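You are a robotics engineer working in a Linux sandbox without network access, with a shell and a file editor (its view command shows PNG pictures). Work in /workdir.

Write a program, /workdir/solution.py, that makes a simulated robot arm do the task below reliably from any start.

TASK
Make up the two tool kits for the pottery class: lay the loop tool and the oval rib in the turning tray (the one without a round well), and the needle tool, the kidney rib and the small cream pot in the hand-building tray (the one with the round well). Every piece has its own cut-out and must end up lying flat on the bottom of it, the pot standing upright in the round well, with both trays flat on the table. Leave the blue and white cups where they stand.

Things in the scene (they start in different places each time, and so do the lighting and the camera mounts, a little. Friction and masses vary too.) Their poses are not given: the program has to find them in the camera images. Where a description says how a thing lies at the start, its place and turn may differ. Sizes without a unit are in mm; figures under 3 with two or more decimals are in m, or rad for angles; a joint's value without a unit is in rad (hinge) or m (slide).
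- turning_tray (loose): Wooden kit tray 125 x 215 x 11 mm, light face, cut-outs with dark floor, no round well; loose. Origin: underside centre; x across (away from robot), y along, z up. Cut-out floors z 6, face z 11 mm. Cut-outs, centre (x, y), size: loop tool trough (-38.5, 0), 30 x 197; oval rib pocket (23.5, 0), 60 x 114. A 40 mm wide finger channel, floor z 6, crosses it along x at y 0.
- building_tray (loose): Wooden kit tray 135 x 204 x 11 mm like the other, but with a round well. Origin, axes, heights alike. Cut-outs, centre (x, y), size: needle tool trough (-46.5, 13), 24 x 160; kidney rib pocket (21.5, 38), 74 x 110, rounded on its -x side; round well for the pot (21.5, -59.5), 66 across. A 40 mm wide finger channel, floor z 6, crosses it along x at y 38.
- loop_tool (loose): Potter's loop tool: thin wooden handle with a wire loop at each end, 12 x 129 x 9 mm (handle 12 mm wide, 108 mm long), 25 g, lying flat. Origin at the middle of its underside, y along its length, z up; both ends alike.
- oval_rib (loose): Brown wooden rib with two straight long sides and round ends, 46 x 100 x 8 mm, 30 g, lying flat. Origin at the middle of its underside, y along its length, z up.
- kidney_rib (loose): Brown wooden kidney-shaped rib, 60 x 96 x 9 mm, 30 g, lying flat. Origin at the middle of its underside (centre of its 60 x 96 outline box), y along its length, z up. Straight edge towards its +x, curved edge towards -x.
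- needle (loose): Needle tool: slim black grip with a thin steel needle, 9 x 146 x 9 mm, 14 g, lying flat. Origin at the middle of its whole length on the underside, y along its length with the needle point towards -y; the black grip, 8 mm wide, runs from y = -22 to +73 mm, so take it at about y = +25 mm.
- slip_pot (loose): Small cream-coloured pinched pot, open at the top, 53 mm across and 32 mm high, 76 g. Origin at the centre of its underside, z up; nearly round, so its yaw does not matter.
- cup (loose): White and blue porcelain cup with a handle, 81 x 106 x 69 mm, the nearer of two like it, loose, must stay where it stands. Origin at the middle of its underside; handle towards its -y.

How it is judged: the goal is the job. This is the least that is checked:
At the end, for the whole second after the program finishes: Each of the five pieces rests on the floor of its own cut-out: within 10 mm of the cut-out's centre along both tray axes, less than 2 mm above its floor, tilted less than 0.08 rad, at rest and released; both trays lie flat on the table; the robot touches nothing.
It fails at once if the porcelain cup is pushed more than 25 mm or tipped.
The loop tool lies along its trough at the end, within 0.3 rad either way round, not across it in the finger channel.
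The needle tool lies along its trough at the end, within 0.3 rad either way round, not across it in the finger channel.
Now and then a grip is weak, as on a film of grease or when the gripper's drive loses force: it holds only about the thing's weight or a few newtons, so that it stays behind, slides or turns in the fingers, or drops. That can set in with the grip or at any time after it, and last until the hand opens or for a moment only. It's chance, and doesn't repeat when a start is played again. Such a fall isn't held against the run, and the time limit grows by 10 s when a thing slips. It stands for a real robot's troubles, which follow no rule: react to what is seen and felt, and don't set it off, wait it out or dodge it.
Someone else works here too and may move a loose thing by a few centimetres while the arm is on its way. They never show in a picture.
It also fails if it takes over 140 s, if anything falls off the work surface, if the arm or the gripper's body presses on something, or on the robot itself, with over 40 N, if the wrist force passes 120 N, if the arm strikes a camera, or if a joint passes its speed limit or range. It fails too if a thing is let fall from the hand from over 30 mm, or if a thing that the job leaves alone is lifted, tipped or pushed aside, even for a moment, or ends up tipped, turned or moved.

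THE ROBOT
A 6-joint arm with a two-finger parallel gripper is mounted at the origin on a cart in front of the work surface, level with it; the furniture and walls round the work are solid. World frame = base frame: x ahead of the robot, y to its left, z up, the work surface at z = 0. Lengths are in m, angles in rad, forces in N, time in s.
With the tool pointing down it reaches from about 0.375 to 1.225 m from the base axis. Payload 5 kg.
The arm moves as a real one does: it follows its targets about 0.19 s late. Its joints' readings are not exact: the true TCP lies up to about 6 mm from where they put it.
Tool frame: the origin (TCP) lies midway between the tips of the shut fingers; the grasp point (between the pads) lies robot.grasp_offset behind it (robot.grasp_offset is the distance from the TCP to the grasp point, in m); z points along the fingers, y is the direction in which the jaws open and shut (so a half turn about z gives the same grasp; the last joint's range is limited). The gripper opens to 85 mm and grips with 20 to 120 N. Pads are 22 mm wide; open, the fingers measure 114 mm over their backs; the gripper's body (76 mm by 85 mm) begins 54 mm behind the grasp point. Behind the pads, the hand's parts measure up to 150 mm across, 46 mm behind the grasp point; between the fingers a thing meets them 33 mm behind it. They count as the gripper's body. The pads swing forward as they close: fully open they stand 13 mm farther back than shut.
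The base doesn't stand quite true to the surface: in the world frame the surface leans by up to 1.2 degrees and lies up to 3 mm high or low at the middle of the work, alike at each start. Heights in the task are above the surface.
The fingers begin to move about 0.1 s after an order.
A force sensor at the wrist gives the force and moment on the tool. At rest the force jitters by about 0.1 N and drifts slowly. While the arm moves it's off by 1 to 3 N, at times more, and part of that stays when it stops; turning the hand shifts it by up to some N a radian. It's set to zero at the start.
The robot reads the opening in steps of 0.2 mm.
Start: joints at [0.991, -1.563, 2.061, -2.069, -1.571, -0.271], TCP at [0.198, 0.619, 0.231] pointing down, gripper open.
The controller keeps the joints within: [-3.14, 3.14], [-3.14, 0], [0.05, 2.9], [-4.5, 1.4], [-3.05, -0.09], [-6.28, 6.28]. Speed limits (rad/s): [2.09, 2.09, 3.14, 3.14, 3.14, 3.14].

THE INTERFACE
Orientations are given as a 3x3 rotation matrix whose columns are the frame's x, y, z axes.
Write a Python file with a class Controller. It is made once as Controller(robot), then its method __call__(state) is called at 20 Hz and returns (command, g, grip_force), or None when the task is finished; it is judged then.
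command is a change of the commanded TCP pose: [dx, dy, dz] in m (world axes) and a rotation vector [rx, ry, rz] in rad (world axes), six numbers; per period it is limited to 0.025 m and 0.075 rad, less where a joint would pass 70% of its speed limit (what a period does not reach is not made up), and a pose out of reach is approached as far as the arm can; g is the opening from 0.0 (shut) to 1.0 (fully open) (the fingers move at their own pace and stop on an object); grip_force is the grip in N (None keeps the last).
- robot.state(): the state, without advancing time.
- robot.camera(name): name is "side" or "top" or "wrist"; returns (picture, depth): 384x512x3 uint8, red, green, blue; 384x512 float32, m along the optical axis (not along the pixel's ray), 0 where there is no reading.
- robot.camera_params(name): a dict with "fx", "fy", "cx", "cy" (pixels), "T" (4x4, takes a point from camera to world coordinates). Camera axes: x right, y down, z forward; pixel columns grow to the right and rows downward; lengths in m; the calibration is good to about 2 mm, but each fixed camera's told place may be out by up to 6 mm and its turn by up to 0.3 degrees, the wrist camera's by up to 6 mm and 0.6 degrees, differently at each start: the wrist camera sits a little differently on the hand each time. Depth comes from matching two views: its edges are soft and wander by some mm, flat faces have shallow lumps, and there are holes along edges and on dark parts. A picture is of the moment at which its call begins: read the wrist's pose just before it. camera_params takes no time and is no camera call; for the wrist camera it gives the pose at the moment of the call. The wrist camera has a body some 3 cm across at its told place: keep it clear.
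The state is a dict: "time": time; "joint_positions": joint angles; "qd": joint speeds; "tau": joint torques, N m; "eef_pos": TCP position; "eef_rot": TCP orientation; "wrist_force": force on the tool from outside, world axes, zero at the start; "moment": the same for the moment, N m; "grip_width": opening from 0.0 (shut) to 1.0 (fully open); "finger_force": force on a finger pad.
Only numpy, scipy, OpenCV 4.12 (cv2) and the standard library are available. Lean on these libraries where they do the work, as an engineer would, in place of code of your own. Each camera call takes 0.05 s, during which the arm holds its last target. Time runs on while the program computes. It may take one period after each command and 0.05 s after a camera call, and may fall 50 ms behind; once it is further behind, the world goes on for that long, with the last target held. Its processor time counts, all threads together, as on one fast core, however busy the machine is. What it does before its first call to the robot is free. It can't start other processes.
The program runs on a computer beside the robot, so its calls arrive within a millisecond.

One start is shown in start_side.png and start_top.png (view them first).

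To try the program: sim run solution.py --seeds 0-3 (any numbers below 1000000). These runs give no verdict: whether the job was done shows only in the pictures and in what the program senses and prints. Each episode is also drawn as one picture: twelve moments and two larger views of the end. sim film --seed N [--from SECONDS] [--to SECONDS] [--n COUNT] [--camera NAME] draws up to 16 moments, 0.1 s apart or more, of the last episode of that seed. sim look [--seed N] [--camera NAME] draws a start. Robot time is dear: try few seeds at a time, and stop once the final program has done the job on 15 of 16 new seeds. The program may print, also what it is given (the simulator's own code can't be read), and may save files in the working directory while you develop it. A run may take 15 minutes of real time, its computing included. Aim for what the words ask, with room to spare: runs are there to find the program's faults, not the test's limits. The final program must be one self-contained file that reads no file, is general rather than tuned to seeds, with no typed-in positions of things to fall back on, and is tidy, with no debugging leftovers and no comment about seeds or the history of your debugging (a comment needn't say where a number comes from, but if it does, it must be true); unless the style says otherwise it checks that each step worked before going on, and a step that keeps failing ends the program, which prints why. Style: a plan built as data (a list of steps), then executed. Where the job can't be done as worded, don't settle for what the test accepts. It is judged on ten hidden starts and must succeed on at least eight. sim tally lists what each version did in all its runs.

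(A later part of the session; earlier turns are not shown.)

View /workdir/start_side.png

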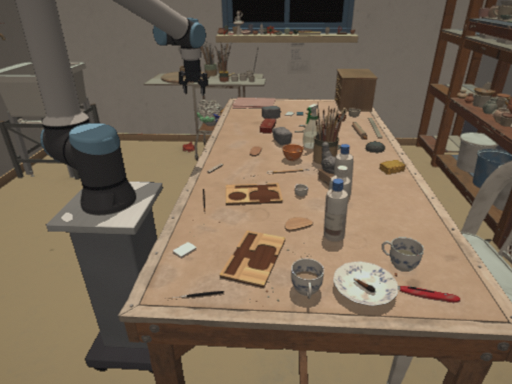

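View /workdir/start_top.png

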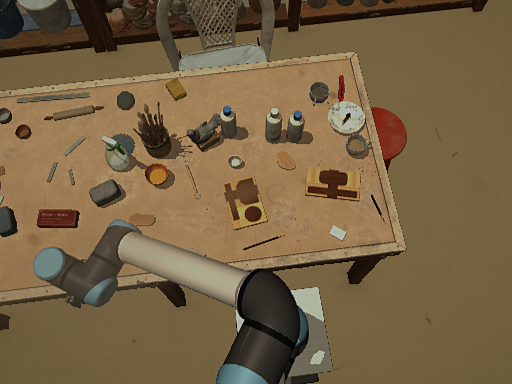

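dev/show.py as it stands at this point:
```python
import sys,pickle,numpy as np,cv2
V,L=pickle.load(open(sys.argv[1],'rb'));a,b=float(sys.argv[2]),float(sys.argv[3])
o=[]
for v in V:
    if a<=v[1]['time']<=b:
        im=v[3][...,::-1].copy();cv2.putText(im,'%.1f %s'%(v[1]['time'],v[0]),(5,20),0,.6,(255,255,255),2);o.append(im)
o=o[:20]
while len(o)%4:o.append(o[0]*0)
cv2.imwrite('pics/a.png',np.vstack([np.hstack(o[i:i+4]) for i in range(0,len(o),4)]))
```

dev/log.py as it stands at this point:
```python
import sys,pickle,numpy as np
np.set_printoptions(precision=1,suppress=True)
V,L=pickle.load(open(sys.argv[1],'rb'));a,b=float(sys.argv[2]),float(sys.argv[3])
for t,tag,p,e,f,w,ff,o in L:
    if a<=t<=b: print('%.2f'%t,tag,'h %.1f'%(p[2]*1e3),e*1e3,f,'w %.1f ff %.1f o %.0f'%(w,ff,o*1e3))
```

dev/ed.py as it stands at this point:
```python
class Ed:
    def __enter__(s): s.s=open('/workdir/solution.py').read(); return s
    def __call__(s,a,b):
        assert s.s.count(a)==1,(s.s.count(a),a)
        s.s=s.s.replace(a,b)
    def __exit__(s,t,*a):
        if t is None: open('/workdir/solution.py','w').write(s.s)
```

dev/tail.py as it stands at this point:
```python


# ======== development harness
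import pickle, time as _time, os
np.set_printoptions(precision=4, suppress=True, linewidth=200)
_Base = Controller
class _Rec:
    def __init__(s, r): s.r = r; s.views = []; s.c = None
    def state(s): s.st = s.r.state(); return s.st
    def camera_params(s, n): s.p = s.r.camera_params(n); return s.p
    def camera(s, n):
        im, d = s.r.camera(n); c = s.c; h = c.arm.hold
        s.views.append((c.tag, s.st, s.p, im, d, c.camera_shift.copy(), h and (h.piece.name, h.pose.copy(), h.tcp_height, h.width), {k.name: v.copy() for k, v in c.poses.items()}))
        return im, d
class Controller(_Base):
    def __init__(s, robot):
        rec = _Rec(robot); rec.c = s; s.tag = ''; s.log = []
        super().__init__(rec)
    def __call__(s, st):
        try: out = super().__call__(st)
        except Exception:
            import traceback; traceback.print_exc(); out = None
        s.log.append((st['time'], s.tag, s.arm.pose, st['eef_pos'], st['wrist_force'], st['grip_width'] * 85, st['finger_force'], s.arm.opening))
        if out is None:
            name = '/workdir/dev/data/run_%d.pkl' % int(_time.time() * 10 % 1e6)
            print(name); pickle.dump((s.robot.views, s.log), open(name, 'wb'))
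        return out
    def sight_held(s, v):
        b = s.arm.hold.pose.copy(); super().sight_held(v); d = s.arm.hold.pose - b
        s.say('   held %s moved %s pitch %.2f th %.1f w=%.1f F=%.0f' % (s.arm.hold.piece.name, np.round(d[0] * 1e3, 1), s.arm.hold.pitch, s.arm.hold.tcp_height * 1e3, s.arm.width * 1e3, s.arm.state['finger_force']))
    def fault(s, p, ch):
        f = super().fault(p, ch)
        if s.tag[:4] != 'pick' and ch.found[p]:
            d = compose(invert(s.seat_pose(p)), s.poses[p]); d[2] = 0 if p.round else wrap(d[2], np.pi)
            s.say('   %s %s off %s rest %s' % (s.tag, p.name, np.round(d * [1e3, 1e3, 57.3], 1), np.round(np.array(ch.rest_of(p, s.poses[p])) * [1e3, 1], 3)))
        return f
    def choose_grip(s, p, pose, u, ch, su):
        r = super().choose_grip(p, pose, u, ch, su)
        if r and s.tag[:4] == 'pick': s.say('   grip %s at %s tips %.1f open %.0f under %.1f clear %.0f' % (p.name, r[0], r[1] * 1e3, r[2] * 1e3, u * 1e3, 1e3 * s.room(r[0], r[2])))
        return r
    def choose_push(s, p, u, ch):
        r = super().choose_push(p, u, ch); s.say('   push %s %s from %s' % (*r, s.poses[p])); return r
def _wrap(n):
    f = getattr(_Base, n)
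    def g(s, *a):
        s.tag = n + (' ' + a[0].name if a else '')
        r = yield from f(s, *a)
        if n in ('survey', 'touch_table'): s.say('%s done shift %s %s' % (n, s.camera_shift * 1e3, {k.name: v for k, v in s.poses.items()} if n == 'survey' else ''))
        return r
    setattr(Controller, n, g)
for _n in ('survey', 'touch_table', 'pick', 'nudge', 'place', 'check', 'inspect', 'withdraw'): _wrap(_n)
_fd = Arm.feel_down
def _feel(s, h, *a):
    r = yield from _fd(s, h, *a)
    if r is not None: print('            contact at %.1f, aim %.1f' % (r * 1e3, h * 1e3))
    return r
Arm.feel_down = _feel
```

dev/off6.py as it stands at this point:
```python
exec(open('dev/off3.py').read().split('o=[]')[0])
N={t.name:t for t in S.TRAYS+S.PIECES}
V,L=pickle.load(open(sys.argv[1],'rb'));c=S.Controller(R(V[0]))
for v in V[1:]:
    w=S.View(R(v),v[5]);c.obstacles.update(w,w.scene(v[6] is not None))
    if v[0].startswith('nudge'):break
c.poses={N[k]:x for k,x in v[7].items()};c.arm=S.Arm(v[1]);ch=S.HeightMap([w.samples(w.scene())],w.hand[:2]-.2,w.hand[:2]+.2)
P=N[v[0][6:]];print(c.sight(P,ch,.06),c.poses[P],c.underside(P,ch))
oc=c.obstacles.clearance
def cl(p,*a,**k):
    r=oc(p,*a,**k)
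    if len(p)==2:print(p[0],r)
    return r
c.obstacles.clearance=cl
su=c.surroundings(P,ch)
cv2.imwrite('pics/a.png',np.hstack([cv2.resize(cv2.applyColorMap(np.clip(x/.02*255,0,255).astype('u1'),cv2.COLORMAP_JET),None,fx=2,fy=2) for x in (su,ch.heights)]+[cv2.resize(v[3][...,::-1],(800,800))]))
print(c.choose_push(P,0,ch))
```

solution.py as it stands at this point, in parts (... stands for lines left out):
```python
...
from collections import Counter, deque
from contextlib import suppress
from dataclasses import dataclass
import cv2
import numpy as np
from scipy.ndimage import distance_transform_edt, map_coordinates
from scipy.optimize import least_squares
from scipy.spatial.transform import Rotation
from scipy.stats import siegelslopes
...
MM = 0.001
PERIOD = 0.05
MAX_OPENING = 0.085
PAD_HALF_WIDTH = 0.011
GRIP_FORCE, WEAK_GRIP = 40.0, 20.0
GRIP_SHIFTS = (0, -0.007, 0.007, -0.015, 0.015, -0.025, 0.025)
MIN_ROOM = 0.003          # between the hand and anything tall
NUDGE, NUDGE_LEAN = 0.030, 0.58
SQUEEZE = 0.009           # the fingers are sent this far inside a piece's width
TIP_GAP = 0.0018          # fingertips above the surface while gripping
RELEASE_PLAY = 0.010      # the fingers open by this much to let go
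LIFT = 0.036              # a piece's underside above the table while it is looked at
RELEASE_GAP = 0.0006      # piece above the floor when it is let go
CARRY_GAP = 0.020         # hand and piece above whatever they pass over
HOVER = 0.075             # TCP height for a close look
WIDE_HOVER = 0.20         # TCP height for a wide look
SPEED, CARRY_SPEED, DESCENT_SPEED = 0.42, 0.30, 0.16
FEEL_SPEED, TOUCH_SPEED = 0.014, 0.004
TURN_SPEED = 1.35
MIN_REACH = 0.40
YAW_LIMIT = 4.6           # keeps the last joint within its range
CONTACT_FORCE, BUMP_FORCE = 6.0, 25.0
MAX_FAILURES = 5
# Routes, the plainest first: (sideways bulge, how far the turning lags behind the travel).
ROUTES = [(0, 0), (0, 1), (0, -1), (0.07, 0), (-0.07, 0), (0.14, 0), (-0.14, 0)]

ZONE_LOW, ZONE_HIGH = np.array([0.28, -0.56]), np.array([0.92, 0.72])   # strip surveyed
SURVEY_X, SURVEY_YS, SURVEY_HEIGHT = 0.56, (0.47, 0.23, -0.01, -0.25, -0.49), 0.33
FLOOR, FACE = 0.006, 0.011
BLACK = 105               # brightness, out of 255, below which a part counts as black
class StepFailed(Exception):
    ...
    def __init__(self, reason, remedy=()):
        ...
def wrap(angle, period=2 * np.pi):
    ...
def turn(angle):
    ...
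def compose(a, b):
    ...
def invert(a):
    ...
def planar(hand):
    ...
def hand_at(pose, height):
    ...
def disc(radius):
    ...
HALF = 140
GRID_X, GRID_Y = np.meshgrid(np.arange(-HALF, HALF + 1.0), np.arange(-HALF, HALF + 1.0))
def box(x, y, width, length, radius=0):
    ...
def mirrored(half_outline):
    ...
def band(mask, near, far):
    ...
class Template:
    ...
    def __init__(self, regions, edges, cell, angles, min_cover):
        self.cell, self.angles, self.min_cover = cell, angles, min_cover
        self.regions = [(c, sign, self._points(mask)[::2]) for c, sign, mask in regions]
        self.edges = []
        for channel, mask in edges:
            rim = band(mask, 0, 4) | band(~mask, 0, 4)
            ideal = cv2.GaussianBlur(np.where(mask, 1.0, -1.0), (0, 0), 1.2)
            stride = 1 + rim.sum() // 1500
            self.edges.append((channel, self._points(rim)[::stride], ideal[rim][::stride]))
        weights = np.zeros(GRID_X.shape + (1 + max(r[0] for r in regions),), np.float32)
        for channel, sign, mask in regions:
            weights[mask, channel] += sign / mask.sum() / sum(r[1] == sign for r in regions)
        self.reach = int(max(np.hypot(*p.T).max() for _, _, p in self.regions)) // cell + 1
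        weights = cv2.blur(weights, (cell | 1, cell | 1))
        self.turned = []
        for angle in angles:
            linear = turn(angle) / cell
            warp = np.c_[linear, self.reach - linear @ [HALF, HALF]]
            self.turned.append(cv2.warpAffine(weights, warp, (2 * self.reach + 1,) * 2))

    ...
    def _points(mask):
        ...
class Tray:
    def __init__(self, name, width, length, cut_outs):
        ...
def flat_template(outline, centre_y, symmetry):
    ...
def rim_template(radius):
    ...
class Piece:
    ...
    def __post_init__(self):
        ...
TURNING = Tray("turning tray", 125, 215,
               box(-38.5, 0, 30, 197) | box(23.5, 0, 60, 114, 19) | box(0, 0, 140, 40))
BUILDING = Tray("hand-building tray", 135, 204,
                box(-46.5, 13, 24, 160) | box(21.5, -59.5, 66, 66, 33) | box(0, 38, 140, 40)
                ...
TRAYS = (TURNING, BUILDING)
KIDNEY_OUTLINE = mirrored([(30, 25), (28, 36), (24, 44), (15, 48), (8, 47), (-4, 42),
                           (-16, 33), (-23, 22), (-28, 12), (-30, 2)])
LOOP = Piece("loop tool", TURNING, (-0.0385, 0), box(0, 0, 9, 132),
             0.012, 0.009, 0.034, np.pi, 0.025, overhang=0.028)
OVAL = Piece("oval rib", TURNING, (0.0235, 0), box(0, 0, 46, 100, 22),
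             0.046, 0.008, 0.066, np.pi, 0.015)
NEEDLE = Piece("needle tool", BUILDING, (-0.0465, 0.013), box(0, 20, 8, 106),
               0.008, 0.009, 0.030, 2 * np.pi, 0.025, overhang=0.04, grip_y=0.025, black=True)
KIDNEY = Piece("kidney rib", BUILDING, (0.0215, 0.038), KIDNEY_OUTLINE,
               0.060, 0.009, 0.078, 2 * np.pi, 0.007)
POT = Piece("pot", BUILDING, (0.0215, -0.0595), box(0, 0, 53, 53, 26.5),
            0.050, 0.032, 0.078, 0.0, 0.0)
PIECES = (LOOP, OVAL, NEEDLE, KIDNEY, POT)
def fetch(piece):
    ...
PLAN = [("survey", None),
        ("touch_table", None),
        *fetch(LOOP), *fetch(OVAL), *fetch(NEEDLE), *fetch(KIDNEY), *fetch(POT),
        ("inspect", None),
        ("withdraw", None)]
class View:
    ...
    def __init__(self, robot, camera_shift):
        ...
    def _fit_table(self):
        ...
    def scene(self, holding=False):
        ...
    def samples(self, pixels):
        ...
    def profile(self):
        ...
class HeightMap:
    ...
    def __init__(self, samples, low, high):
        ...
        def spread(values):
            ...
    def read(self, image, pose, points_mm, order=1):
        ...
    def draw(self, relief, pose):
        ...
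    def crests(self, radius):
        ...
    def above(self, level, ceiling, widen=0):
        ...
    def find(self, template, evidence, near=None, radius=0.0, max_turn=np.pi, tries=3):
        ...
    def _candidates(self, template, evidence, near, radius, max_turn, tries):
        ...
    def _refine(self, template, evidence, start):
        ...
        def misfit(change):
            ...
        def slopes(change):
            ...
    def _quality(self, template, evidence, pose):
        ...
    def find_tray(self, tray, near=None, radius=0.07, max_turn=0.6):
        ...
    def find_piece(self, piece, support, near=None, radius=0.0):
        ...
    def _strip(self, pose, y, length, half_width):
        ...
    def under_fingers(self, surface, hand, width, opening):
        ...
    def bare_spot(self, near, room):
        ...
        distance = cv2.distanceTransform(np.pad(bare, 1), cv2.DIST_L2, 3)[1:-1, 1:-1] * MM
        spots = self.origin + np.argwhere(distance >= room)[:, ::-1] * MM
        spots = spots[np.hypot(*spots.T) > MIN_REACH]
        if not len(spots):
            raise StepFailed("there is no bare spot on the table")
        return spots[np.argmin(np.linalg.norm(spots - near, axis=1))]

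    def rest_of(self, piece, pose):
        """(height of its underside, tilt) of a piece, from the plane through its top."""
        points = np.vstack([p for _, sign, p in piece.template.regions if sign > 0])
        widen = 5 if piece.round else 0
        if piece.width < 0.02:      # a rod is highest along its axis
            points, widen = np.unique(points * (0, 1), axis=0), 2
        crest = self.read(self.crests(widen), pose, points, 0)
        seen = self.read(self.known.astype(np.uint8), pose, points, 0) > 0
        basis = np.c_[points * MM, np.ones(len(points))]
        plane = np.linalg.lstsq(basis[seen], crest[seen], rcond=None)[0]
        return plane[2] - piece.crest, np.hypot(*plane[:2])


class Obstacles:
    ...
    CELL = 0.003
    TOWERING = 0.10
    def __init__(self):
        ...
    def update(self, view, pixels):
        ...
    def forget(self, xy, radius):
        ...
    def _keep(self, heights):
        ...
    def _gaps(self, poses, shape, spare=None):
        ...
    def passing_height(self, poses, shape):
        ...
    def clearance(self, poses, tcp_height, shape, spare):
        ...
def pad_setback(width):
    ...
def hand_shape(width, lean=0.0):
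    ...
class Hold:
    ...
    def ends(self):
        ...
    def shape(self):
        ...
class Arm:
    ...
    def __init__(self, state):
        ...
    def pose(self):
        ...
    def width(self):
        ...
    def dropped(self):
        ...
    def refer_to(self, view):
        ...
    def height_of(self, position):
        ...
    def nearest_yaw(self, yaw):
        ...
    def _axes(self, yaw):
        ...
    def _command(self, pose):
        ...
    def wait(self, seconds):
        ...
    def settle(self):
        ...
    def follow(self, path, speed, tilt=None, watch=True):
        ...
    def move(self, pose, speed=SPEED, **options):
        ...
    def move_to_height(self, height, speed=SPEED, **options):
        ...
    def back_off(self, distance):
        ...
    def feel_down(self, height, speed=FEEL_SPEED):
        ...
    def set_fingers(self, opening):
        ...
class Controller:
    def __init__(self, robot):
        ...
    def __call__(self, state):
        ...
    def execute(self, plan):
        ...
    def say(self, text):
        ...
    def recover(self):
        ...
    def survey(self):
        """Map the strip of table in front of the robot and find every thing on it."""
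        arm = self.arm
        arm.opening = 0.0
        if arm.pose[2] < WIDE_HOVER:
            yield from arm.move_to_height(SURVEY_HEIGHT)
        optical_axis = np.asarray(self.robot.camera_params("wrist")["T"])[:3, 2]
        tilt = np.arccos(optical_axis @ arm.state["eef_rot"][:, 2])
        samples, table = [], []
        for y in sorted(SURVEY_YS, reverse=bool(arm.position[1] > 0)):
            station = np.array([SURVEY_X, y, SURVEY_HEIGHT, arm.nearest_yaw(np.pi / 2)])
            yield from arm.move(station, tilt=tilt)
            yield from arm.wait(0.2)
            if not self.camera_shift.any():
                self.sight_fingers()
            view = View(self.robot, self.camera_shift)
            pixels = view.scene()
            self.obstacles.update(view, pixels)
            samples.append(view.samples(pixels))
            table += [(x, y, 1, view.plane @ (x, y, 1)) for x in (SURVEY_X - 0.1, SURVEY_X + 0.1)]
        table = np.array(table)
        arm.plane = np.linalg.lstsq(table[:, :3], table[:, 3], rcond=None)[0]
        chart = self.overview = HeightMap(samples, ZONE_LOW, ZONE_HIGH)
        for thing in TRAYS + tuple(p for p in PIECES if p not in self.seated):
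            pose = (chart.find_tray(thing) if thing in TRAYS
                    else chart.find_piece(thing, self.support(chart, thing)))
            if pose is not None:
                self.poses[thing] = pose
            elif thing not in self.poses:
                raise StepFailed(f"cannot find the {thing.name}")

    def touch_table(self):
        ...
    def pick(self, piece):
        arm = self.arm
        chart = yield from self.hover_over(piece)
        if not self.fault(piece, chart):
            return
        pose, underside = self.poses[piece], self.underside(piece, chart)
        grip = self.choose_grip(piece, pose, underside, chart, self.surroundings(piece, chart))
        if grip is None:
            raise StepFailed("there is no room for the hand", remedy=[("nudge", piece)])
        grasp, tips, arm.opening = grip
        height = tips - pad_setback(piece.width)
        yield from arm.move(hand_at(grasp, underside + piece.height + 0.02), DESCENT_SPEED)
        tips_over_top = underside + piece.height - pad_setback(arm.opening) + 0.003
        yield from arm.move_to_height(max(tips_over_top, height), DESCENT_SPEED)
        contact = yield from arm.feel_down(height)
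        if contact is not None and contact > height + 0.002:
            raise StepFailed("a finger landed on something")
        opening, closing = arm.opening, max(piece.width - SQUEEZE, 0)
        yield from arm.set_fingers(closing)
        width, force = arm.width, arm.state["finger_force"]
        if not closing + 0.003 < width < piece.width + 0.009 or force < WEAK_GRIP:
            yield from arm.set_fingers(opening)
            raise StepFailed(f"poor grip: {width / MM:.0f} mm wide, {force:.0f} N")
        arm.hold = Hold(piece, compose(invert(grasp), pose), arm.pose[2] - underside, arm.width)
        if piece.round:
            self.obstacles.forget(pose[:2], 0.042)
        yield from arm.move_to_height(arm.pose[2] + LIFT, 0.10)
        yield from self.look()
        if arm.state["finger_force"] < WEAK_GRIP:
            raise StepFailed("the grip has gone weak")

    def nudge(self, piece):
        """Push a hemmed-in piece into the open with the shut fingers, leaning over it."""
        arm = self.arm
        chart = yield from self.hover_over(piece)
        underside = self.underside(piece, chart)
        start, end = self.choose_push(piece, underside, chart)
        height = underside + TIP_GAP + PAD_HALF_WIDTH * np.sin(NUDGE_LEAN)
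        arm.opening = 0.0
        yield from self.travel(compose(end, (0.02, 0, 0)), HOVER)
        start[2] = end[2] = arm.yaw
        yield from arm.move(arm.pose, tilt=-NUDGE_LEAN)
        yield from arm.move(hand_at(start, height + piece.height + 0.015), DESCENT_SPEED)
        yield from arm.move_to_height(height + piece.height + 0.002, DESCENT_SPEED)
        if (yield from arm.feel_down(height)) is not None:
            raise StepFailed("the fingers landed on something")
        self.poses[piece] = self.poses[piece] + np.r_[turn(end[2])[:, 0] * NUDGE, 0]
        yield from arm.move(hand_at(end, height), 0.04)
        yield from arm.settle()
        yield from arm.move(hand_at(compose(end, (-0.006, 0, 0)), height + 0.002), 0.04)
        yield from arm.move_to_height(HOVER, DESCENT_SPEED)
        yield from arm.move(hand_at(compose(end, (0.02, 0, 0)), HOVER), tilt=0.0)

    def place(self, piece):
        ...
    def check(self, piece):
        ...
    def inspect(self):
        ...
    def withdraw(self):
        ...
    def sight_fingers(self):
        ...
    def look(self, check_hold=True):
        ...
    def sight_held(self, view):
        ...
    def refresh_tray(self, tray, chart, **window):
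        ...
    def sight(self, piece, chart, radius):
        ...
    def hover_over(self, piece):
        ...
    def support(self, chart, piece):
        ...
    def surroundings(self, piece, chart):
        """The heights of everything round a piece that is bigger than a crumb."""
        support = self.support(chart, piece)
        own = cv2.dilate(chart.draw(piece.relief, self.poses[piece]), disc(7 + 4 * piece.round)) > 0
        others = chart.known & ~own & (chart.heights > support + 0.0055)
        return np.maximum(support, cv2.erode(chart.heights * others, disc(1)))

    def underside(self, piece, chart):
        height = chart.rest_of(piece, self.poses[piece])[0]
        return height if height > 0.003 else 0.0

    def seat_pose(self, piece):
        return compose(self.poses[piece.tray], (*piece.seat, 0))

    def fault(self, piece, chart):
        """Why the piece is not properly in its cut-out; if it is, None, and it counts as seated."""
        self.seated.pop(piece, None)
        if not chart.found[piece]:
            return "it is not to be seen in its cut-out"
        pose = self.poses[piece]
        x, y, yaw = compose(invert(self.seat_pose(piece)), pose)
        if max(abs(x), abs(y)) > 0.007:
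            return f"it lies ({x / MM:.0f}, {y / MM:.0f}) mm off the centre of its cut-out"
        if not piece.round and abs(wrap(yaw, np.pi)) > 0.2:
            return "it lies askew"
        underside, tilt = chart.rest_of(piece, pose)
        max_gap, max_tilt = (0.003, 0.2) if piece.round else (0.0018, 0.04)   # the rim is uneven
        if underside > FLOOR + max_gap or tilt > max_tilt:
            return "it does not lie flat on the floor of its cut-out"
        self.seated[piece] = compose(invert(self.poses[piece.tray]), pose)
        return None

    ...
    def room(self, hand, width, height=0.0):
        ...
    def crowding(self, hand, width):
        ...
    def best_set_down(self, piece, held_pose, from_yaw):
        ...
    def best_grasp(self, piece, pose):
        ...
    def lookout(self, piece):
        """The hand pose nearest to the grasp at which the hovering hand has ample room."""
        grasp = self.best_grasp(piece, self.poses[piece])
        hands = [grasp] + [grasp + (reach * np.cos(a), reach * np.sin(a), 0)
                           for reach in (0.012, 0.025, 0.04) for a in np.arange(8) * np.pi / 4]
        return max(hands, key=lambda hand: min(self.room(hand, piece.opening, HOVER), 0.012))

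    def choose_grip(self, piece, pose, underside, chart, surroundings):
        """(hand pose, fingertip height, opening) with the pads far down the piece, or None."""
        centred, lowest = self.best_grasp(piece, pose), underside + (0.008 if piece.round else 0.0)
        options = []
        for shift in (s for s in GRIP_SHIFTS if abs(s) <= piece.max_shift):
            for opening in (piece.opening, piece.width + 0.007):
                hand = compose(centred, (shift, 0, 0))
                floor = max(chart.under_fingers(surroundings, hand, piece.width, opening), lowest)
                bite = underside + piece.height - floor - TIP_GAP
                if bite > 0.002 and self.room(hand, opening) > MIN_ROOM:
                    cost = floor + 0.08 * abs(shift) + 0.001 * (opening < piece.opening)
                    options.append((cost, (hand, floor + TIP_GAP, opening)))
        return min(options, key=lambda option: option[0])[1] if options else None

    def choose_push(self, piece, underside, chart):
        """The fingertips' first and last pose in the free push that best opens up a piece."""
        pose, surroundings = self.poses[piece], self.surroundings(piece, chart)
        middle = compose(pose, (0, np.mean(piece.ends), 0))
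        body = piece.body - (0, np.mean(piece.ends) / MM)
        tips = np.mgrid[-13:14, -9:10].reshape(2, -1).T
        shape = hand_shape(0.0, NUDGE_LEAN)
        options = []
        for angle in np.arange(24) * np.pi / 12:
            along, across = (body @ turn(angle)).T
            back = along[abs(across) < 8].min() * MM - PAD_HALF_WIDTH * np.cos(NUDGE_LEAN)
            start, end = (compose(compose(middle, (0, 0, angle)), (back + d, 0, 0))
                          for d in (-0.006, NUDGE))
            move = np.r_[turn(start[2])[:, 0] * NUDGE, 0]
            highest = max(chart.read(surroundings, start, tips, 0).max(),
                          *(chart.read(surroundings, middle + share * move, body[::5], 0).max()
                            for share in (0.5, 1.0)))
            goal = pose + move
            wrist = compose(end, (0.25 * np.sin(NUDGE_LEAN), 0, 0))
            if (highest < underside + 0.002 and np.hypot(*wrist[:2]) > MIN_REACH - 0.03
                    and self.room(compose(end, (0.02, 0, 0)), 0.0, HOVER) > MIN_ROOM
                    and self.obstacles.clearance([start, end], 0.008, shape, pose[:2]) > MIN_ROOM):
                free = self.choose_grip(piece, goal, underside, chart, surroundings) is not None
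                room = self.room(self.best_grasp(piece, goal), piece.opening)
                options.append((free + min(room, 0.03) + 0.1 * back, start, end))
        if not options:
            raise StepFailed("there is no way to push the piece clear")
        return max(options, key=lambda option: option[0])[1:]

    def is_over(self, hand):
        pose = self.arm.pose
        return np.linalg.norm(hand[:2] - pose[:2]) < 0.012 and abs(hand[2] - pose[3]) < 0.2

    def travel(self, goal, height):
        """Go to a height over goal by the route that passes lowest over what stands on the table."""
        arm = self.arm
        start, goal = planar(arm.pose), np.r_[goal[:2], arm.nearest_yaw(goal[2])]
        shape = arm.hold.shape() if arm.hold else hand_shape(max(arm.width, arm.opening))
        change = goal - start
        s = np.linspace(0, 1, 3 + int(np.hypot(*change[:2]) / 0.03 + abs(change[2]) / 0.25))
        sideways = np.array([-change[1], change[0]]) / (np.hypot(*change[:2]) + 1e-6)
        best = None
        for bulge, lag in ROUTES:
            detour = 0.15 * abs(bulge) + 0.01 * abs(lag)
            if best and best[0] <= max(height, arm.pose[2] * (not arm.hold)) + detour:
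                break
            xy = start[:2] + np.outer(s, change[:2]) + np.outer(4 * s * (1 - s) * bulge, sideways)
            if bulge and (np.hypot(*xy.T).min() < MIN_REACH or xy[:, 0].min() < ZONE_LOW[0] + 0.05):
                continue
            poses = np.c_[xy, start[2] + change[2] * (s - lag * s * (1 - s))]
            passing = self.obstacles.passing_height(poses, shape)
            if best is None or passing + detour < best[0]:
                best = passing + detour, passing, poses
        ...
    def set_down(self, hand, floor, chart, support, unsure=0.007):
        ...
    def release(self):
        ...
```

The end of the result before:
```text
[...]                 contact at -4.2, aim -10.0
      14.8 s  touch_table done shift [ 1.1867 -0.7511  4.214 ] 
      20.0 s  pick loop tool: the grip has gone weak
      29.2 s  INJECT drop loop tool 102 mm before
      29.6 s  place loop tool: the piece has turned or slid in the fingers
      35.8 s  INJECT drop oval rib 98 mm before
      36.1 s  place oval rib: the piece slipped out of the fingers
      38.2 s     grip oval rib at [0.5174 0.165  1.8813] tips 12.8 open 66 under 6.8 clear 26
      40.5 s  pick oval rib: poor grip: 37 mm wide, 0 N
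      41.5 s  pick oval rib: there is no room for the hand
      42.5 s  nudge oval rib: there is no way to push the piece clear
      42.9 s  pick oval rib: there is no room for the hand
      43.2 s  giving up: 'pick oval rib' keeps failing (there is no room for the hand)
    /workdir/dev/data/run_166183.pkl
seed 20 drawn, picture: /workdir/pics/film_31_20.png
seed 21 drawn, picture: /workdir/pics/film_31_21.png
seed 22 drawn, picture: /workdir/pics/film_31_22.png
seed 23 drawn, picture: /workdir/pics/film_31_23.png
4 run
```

```bash
cd /workdir; python3 dev/show.py dev/data/run_166183.pkl 29 43; cp pics/a.png pics/b.png; python3 dev/show.py dev/data/run_166430.pkl 59 66; python3 dev/log.py dev/data/run_166183.pkl 39.6 40.6 | awk 'NR%2'
```

View /workdir/pics/b.png

View /workdir/pics/a.png

```text
39.64 pick oval rib h 10.4 [517.4 165.   12. ] [-0.6  1.2  0.3] w 60.1 ff 0.0 o 37
39.74 pick oval rib h 10.4 [517.4 165.   11.9] [-1.1  0.8  0.6] w 45.6 ff 0.3 o 37
39.84 pick oval rib h 10.4 [517.4 165.   11.9] [-0.9  0.9  0.2] w 37.0 ff 0.0 o 37
39.94 pick oval rib h 10.4 [517.4 165.   11.9] [-0.7  0.8  0.4] w 37.0 ff 0.0 o 37
40.04 pick oval rib h 10.4 [517.4 165.   11.9] [-0.7  0.7  0.3] w 37.0 ff 0.0 o 66
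40.14 pick oval rib h 10.4 [517.4 165.   11.9] [-0.5  0.8  0.2] w 42.9 ff 0.0 o 66
40.24 pick oval rib h 10.4 [517.4 165.   11.9] [-0.8  0.8  0.3] w 57.4 ff 0.0 o 66
40.34 pick oval rib h 10.4 [517.4 165.   11.9] [-0.7  0.9  0.2] w 66.0 ff 0.0 o 66
40.44 pick oval rib h 10.4 [517.4 165.   11.9] [-0.7  1.   0.2] w 66.0 ff 0.0 o 66
40.54 pick oval rib h 13.4 [517.4 165.   11.9] [-0.5  0.8  0.1] w 66.0 ff 0.0 o 66
```

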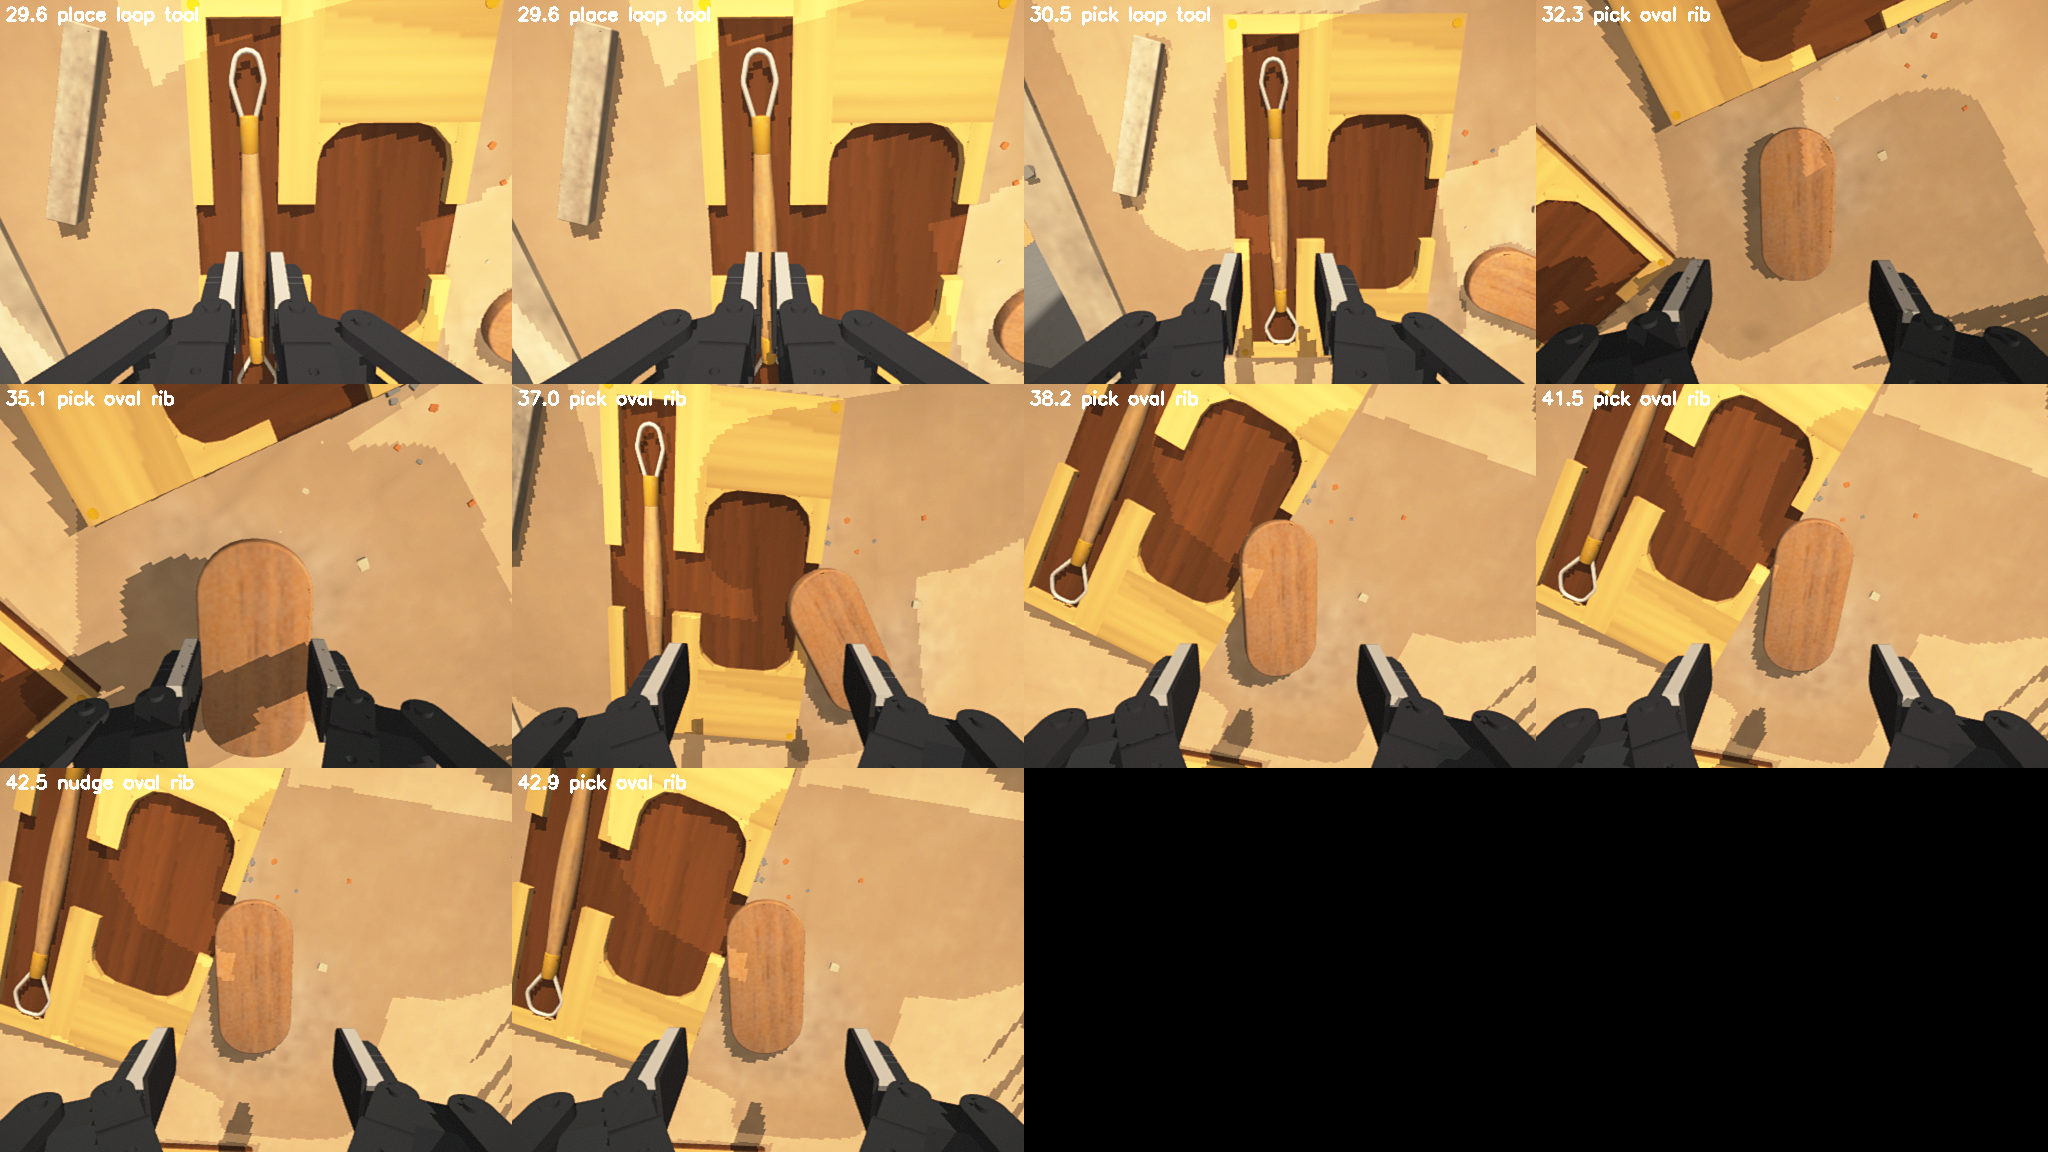

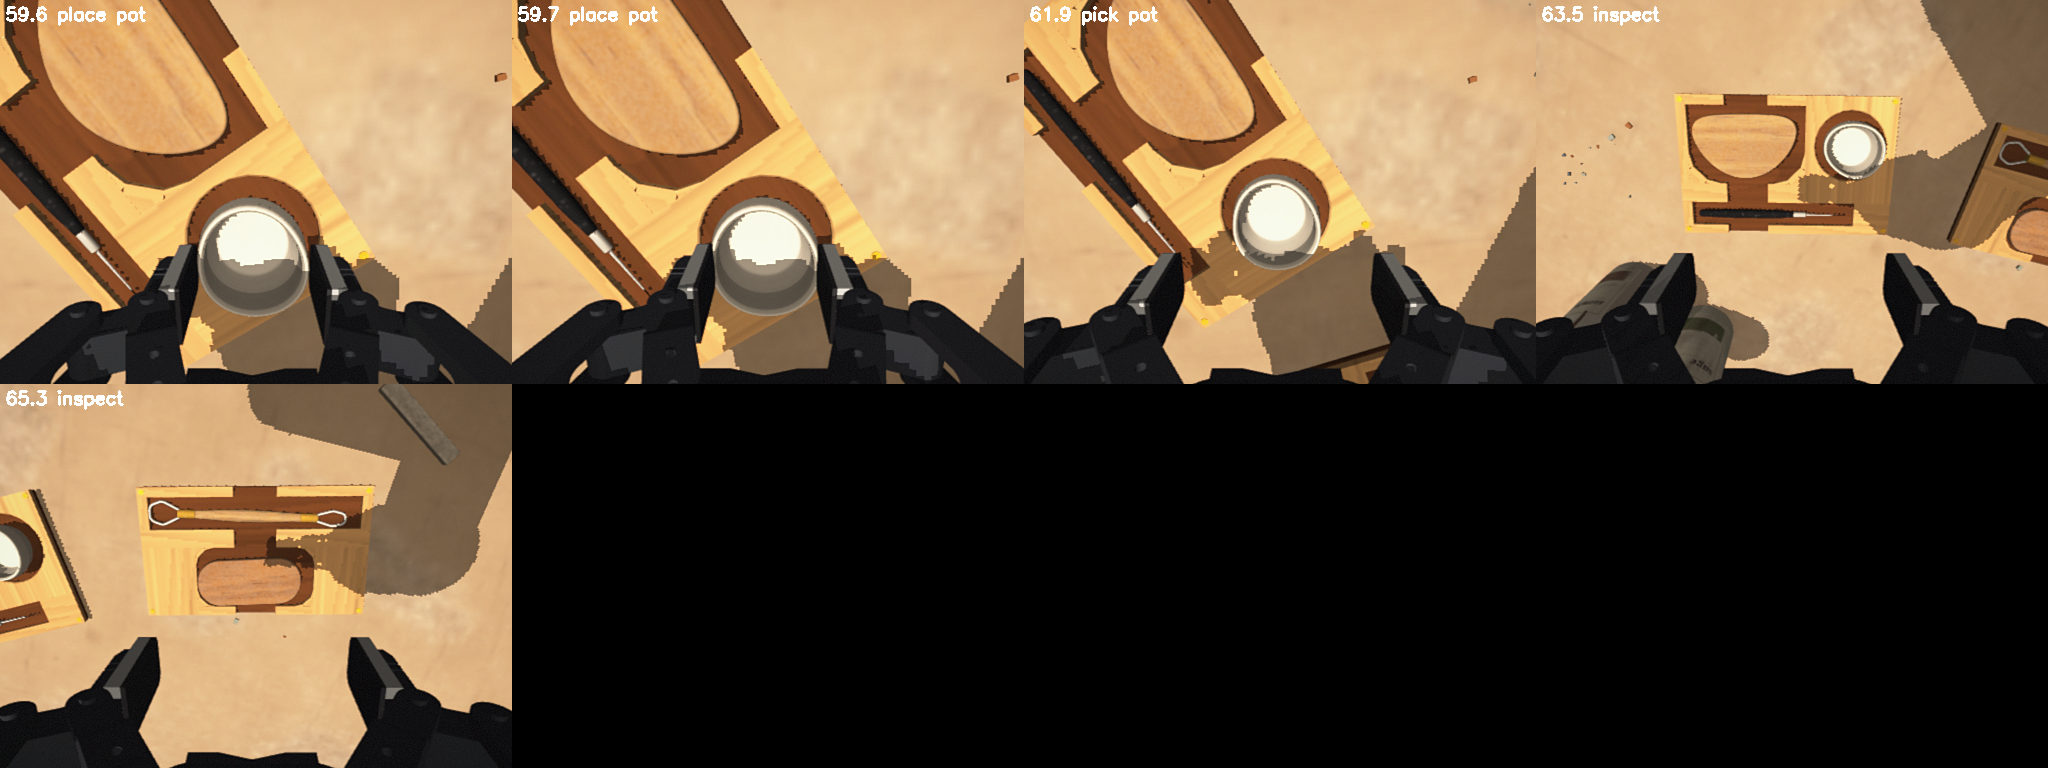

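```bash
cd /workdir/dev; python3 - <<'E'
from ed import Ed
with Ed() as r:
    def cut(a,b,new):
        s=r.s;assert s.count(a)==1,a;i=s.index(a);j=s.index(b,i);r.s=s[:i]+new+s[j:]
    r('''    def rest_of(self, piece, pose):
        """(height of its underside, tilt) of a piece, from the plane through its top."""
''','''    def underside(self, piece, pose):
        """The plane on which a piece lies, told from its top: height = plane @ (x, y, 1), own frame."""
''')
    r('''        return plane[2] - piece.crest, np.hypot(*plane[:2])
''','''        if piece.round:     # its rim is too uneven to show a tilt
            plane[:2] = 0
        plane[2] -= piece.crest
        return plane if plane[2] > 0.002 else np.zeros(3)
''')
    cut('    def underside(self, piece, chart)','    def seat_pose','')
    cut('        underside, tilt = chart.rest_of','            return "it does not lie flat','''        *slope, height = chart.underside(piece, pose)
        if height > FLOOR + (0.003 if piece.round else 0.0018) or np.hypot(*slope) > 0.04:
''')
    r('max(abs(x), abs(y)) > 0.007','max(abs(x), abs(y)) > 0.006')
    r('''        pose, underside = self.poses[piece], self.underside(piece, chart)
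        grip = self.choose_grip(piece, pose, underside, chart, self.surroundings(piece, chart))
''','''        pose = self.poses[piece]
        plane = chart.underside(piece, pose)
        grip = self.choose_grip(piece, pose, plane, chart, self.surroundings(piece, chart))
''')
    r('''        grasp, tips, arm.opening = grip
''','''        grasp, tips, arm.opening = grip
        underside = plane @ np.r_[compose(invert(pose), grasp)[:2], 1]
''')
    r('''        tips_over_top = underside + piece.height - pad_setback(arm.opening) + 0.003
''','''        tips_over_top = underside + piece.height - pad_setback(arm.opening) + 0.003
        tips_over_top += abs(plane[0]) * piece.width / 2
''')
    cut('        underside = self.underside(piece, chart)\n        start','        arm.opening = 0.0\n        yield from self.travel(compose(end','''        start, end, tips, goal = self.choose_push(piece, chart)
        height = tips + PAD_HALF_WIDTH * np.sin(NUDGE_LEAN)
''')
    r("self.poses[piece] + np.r_[turn(end[2])[:, 0] * NUDGE, 0]","goal")
    cut('    def choose_grip','    def is_over','''    def choose_grip(self, piece, pose, underside, chart, surroundings):
        """(hand pose, fingertip height, opening) with both pads far down the piece, or None."""
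        centred, options = self.best_grasp(piece, pose), []
        for shift in (s for s in GRIP_SHIFTS if abs(s) <= piece.max_shift):
            hand = compose(centred, (shift, 0, 0))
            below = underside @ np.r_[compose(invert(pose), hand)[:2], 1]
            lower_edge = below + piece.height - abs(underside[0]) * piece.width / 2
            for opening in (piece.opening, piece.width + 0.007):
                tips = TIP_GAP + max(chart.under_fingers(surroundings, hand, piece.width, opening),
                                     below + (0.008 if piece.round else 0.0))
                if lower_edge - tips > MIN_BITE and self.room(hand, opening) > MIN_ROOM:
                    cost = tips - lower_edge + 0.08 * abs(shift) + MM * (opening < piece.opening)
                    options.append((cost, (hand, tips, opening)))
        return min(options, key=lambda option: option[0])[1] if options else None

    def pushes(self, piece, chart, surroundings):
        """The pushes for which there is room, as (start, end, fingertip height, piece's goal)."""
        pose = self.poses[piece]
        underside = chart.underside(piece, pose)
        middle = np.array([0, np.mean(piece.ends)])
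        core = piece.template.inside
        resting_on = chart.read(surroundings, pose, core, 0).max()
        for angle in np.arange(24) * np.pi / 12:
            along, across = ((piece.body * MM - middle) @ turn(angle)).T
            edge = compose(np.r_[middle, angle], (along[abs(across) < 0.008].min(), 0, 0))
            below = underside @ np.r_[edge[:2], 1]
            touching = compose(compose(pose, edge), (-PAD_HALF_WIDTH * np.cos(NUDGE_LEAN), 0, 0))
            for length in NUDGES:
                start, end = compose(touching, (-0.006, 0, 0)), compose(touching, (length, 0, 0))
                move = np.r_[end[:2] - touching[:2], 0]
                track = np.mgrid[-18:14 + length / MM, -13:14].reshape(2, -1).T
                tips = TIP_GAP + chart.read(surroundings, touching, track, 0).max()
                in_the_way = max(chart.read(surroundings, pose + share * move, core, 0).max()
                                 for share in (0.25, 0.5, 0.75, 1.0))
                wrist = compose(end, (0.25 * np.sin(NUDGE_LEAN), 0, 0))
                if (below + piece.height - tips > MIN_BITE and in_the_way < resting_on + 0.002
                        and np.hypot(*wrist[:2]) > MIN_REACH - 0.03
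                        and (pose + move)[0] > ZONE_LOW[0] + 0.08
                        and self.room(compose(end, (0.02, 0, 0)), 0.0, HOVER) > MIN_ROOM
                        and self.obstacles.clearance([start, end], tips, hand_shape(0, NUDGE_LEAN),
                                                     spare=pose[:2]) > MIN_ROOM):
                    yield start, end, tips, pose + move

    def choose_push(self, piece, chart):
        """The push that leaves the piece best placed for gripping."""
        surroundings = self.surroundings(piece, chart)
        openness = distance_transform_edt(surroundings < 0.004) * MM

        def merit(push):
            start, end, _, goal = push
            level = np.r_[0, 0, chart.read(surroundings, goal, piece.template.inside, 0).max()]
            grippable = self.choose_grip(piece, goal, level, chart, surroundings) is not None
            room = min(self.room(self.best_grasp(piece, goal), piece.opening), 0.03)
            space = min(chart.read(openness, goal, piece.body, 0).mean(), 0.05)
            return grippable + room + space - 0.2 * np.linalg.norm(end[:2] - start[:2]) * grippable

        pushes = list(self.pushes(piece, chart, surroundings))
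        if not pushes:
            raise StepFailed("there is no way to push the piece clear")
        return max(pushes, key=merit)

''')
    r('NUDGE, NUDGE_LEAN = 0.030, 0.58\n','''MIN_BITE = 0.002          # how far the fingertips must reach down the side of a piece
NUDGES, NUDGE_LEAN = (0.03, 0.07), 0.58     # lengths of a push, and the hand's lean in it
''')
    r('''        self.edges = []
''','''        self.inside = np.vstack([points for _, sign, points in self.regions if sign > 0])
        self.edges = []
''')
    r('''        points = np.vstack([p for _, sign, p in piece.template.regions if sign > 0])
        widen = 5 if piece.round else 0
''','''        points, widen = piece.template.inside, 5 if piece.round else 0
''')
    r('MAX_FAILURES = 5','MAX_FAILURES = 7')
s=open('tail.py').read()
s=s.replace("np.round(np.array(ch.rest_of(p, s.poses[p])) * [1e3, 1], 3)","np.round(ch.underside(p, s.poses[p]) * [1,1,1e3], 3)").replace("u * 1e3, 1e3 * s.room","u[2] * 1e3, 1e3 * s.room")
s=s.replace("choose_push(s, p, u, ch)","choose_push(s, p, ch)").replace("choose_push(p, u, ch); s.say('   push %s %s from","choose_push(p, ch); s.say('   push %s %s %s %s from")
open('tail.py','w').write(s)
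E
cd ..; sed -i 's/,c.underside(P,ch))/,ch.underside(P,c.poses[P]))/; s/^print(c.choose_push(P,0,ch))/t=time.time();print(c.choose_push(P,ch),time.time()-t)/; s/    if len(p)==2.*/    pass/' dev/off6.py; python3 dev/off6.py dev/data/run_166183.pkl;  python3 dev/off6.py dev/old/run_160770.pkl
cat > dev/drop2.py <<'E'
_C2 = Controller
class Controller(_C2):
    """Lays each flat piece once on or against its tray's edge instead of in the cut-out."""
    def __init__(s, robot):
        super().__init__(robot)
        s.rng = np.random.default_rng(int(abs(robot.camera_params('top')['T'][0, 3]) * 1e6)); s.todo = [OVAL, KIDNEY, [LOOP, NEEDLE][s.rng.integers(2)]]
    def place(s, p):
        if p not in s.todo: return (yield from super().place(p))
        s.todo.remove(p); s.tag = 'misplace'; h = s.arm.hold
        edge = 0.0625 if p.tray is TURNING else 0.0675
        side = 1 if p.width > 0.02 else -1
        t = compose(s.poses[p.tray], (side * (edge + p.width / 2 + s.rng.uniform(-0.45 * p.width, 0.004)), s.rng.uniform(-0.05, 0.05), s.rng.uniform(-0.25, 0.25)))
        hand = compose(t, invert(h.pose)); yield from s.travel(hand, h.tcp_height + LIFT)
        yield from s.arm.move_to_height(0.018, 0.1); yield from s.arm.settle()
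        s.poses[p] = t; yield from s.release(); raise StepFailed('INJECTED misplacement')
E
mv dev/data/run_* dev/old/; cat solution.py dev/tail.py dev/drop2.py > dev/dbg.py; sim run dev/dbg.py --seeds 23-25 | cut -c1-180 | grep -v 'inspect.*off \[\|printed\|survey done\|moved 0.0 pitch 0.00\|tips 1.8 open.*under 0.0'
```

```text
True [0.527 0.167 0.146] [-0.091  0.039  0.003]
(array([0.504, 0.11 , 1.194]), array([0.518, 0.144, 1.194]), np.float32(0.0018), array([0.538, 0.195, 0.146])) 0.049096107482910156
True [ 0.705 -0.137  3.364] [0. 0. 0.]
(array([ 0.745, -0.116,  3.626]), array([ 0.713, -0.133,  3.626]), np.float32(0.0018), array([ 0.678, -0.151,  3.364])) 0.059229135513305664
seed 23: ran (98.87 s, 8.67 s of it while the program computed)
  peaks (forces smoothed over 0.04 s; joint_speed as a share of its limit): {'wrist_N': 17.08, 'joint_speed': 0.48}; upsets: ['loop_tool was moved 27 mm at 8.9 s']
                contact at -4.2, aim -10.0
      14.9 s  touch_table done shift [ 1.1867 -0.7511  4.2149] 
      25.9 s     check loop tool loop tool off [ 0.5  0.4 -0.3] rest [ 0.    -0.002  6.01 ]
      32.8 s  place oval rib: INJECTED misplacement
      33.8 s  pick oval rib: there is no room for the hand
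      34.6 s     push [0.537  0.2105 4.4496] [0.5172 0.1371 4.4496] 0.0018 [0.5019 0.0799 2.8788] from [0.52   0.1475 2.8788]
      51.8 s     check oval rib oval rib off [-0.5 -0.8  0.5] rest [-0.     0.002  5.927]
      58.5 s  place needle tool: INJECTED misplacement
      59.5 s  pick needle tool: there is no room for the hand
      60.4 s     push [ 0.3925 -0.077   7.7202] [ 0.3973 -0.0413  7.7202] 0.0018 [ 0.407  -0.0079  6.4112] from [ 0.403  -0.0377  6.4112]
      70.4 s  pick needle tool: there is no room for the hand
      83.0 s  nudge needle tool: there is no way to push the piece clear
      95.9 s     survey needle tool off [-27.7  40.6  -0.9] rest [0. 0. 0.]
      95.9 s  pick needle tool: there is no room for the hand
      96.5 s  nudge needle tool: there is no way to push the piece clear
      97.2 s  pick needle tool: there is no room for the hand
      97.6 s  giving up: 'pick needle tool' keeps failing (there is no room for the hand)
    /workdir/dev/data/run_168904.pkl
seed 24: stopped at 105.37 s: the program stopped with an error, or used up its computing time (105.37 s, 13.32 s of it while the program computed)
  peaks (forces smoothed over 0.04 s; joint_speed as a share of its limit): {'wrist_N': 23.32, 'joint_speed': 0.6}; upsets: ['loop_tool was moved 35 mm at 9.2 s']
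    Traceback (most recent call last):
      File "/workdir/dev/dbg.py", line 1230, in __call__
        print(name); pickle.dump((s.robot.views, s.log), open(name, 'wb'))
                     ~~~~~~~~~~~^^^^^^^^^^^^^^^^^^^^^^^^^^^^^^^^^^^^^^^^^^
    OSError: [Errno 27] File too large
                contact at 3.4, aim -10.0
      13.4 s  touch_table done shift [-4.37    4.0684 -3.3941] 
      21.4 s  place loop tool: INJECTED misplacement
      41.3 s  pick loop tool: the piece cannot be made out from close by
      57.4 s  pick loop tool: the piece cannot be made out from close by
      79.6 s  pick loop tool: the piece cannot be made out from close by
      89.0 s  pick loop tool: the piece cannot be made out from close by
      98.3 s  pick loop tool: the piece cannot be made out from close by
     105.0 s  pick loop tool: the piece cannot be made out from close by
     105.4 s  giving up: 'pick loop tool' keeps failing (the piece cannot be made out from close by)
    /workdir/dev/data/run_169095.pkl
seed 25: stopped at 140.01 s: out of time (140.01 s, 23.17 s of it while the program computed)
  peaks (forces smoothed over 0.04 s; joint_speed as a share of its limit): {'wrist_N': 12.68, 'joint_speed': 0.36}
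                contact at 0.6, aim -10.0
      15.2 s  touch_table done shift [ 2.8917  3.4987 -0.6487] 
      21.7 s  place loop tool: INJECTED misplacement
      67.8 s  pick loop tool: the piece cannot be made out from close by
     116.9 s  pick loop tool: the piece cannot be made out from close by
seed 23 drawn, picture: /workdir/pics/film_34_23.png
seed 24 drawn, picture: /workdir/pics/film_34_24.png
seed 25 drawn, picture: /workdir/pics/film_34_25.png
3 run
```

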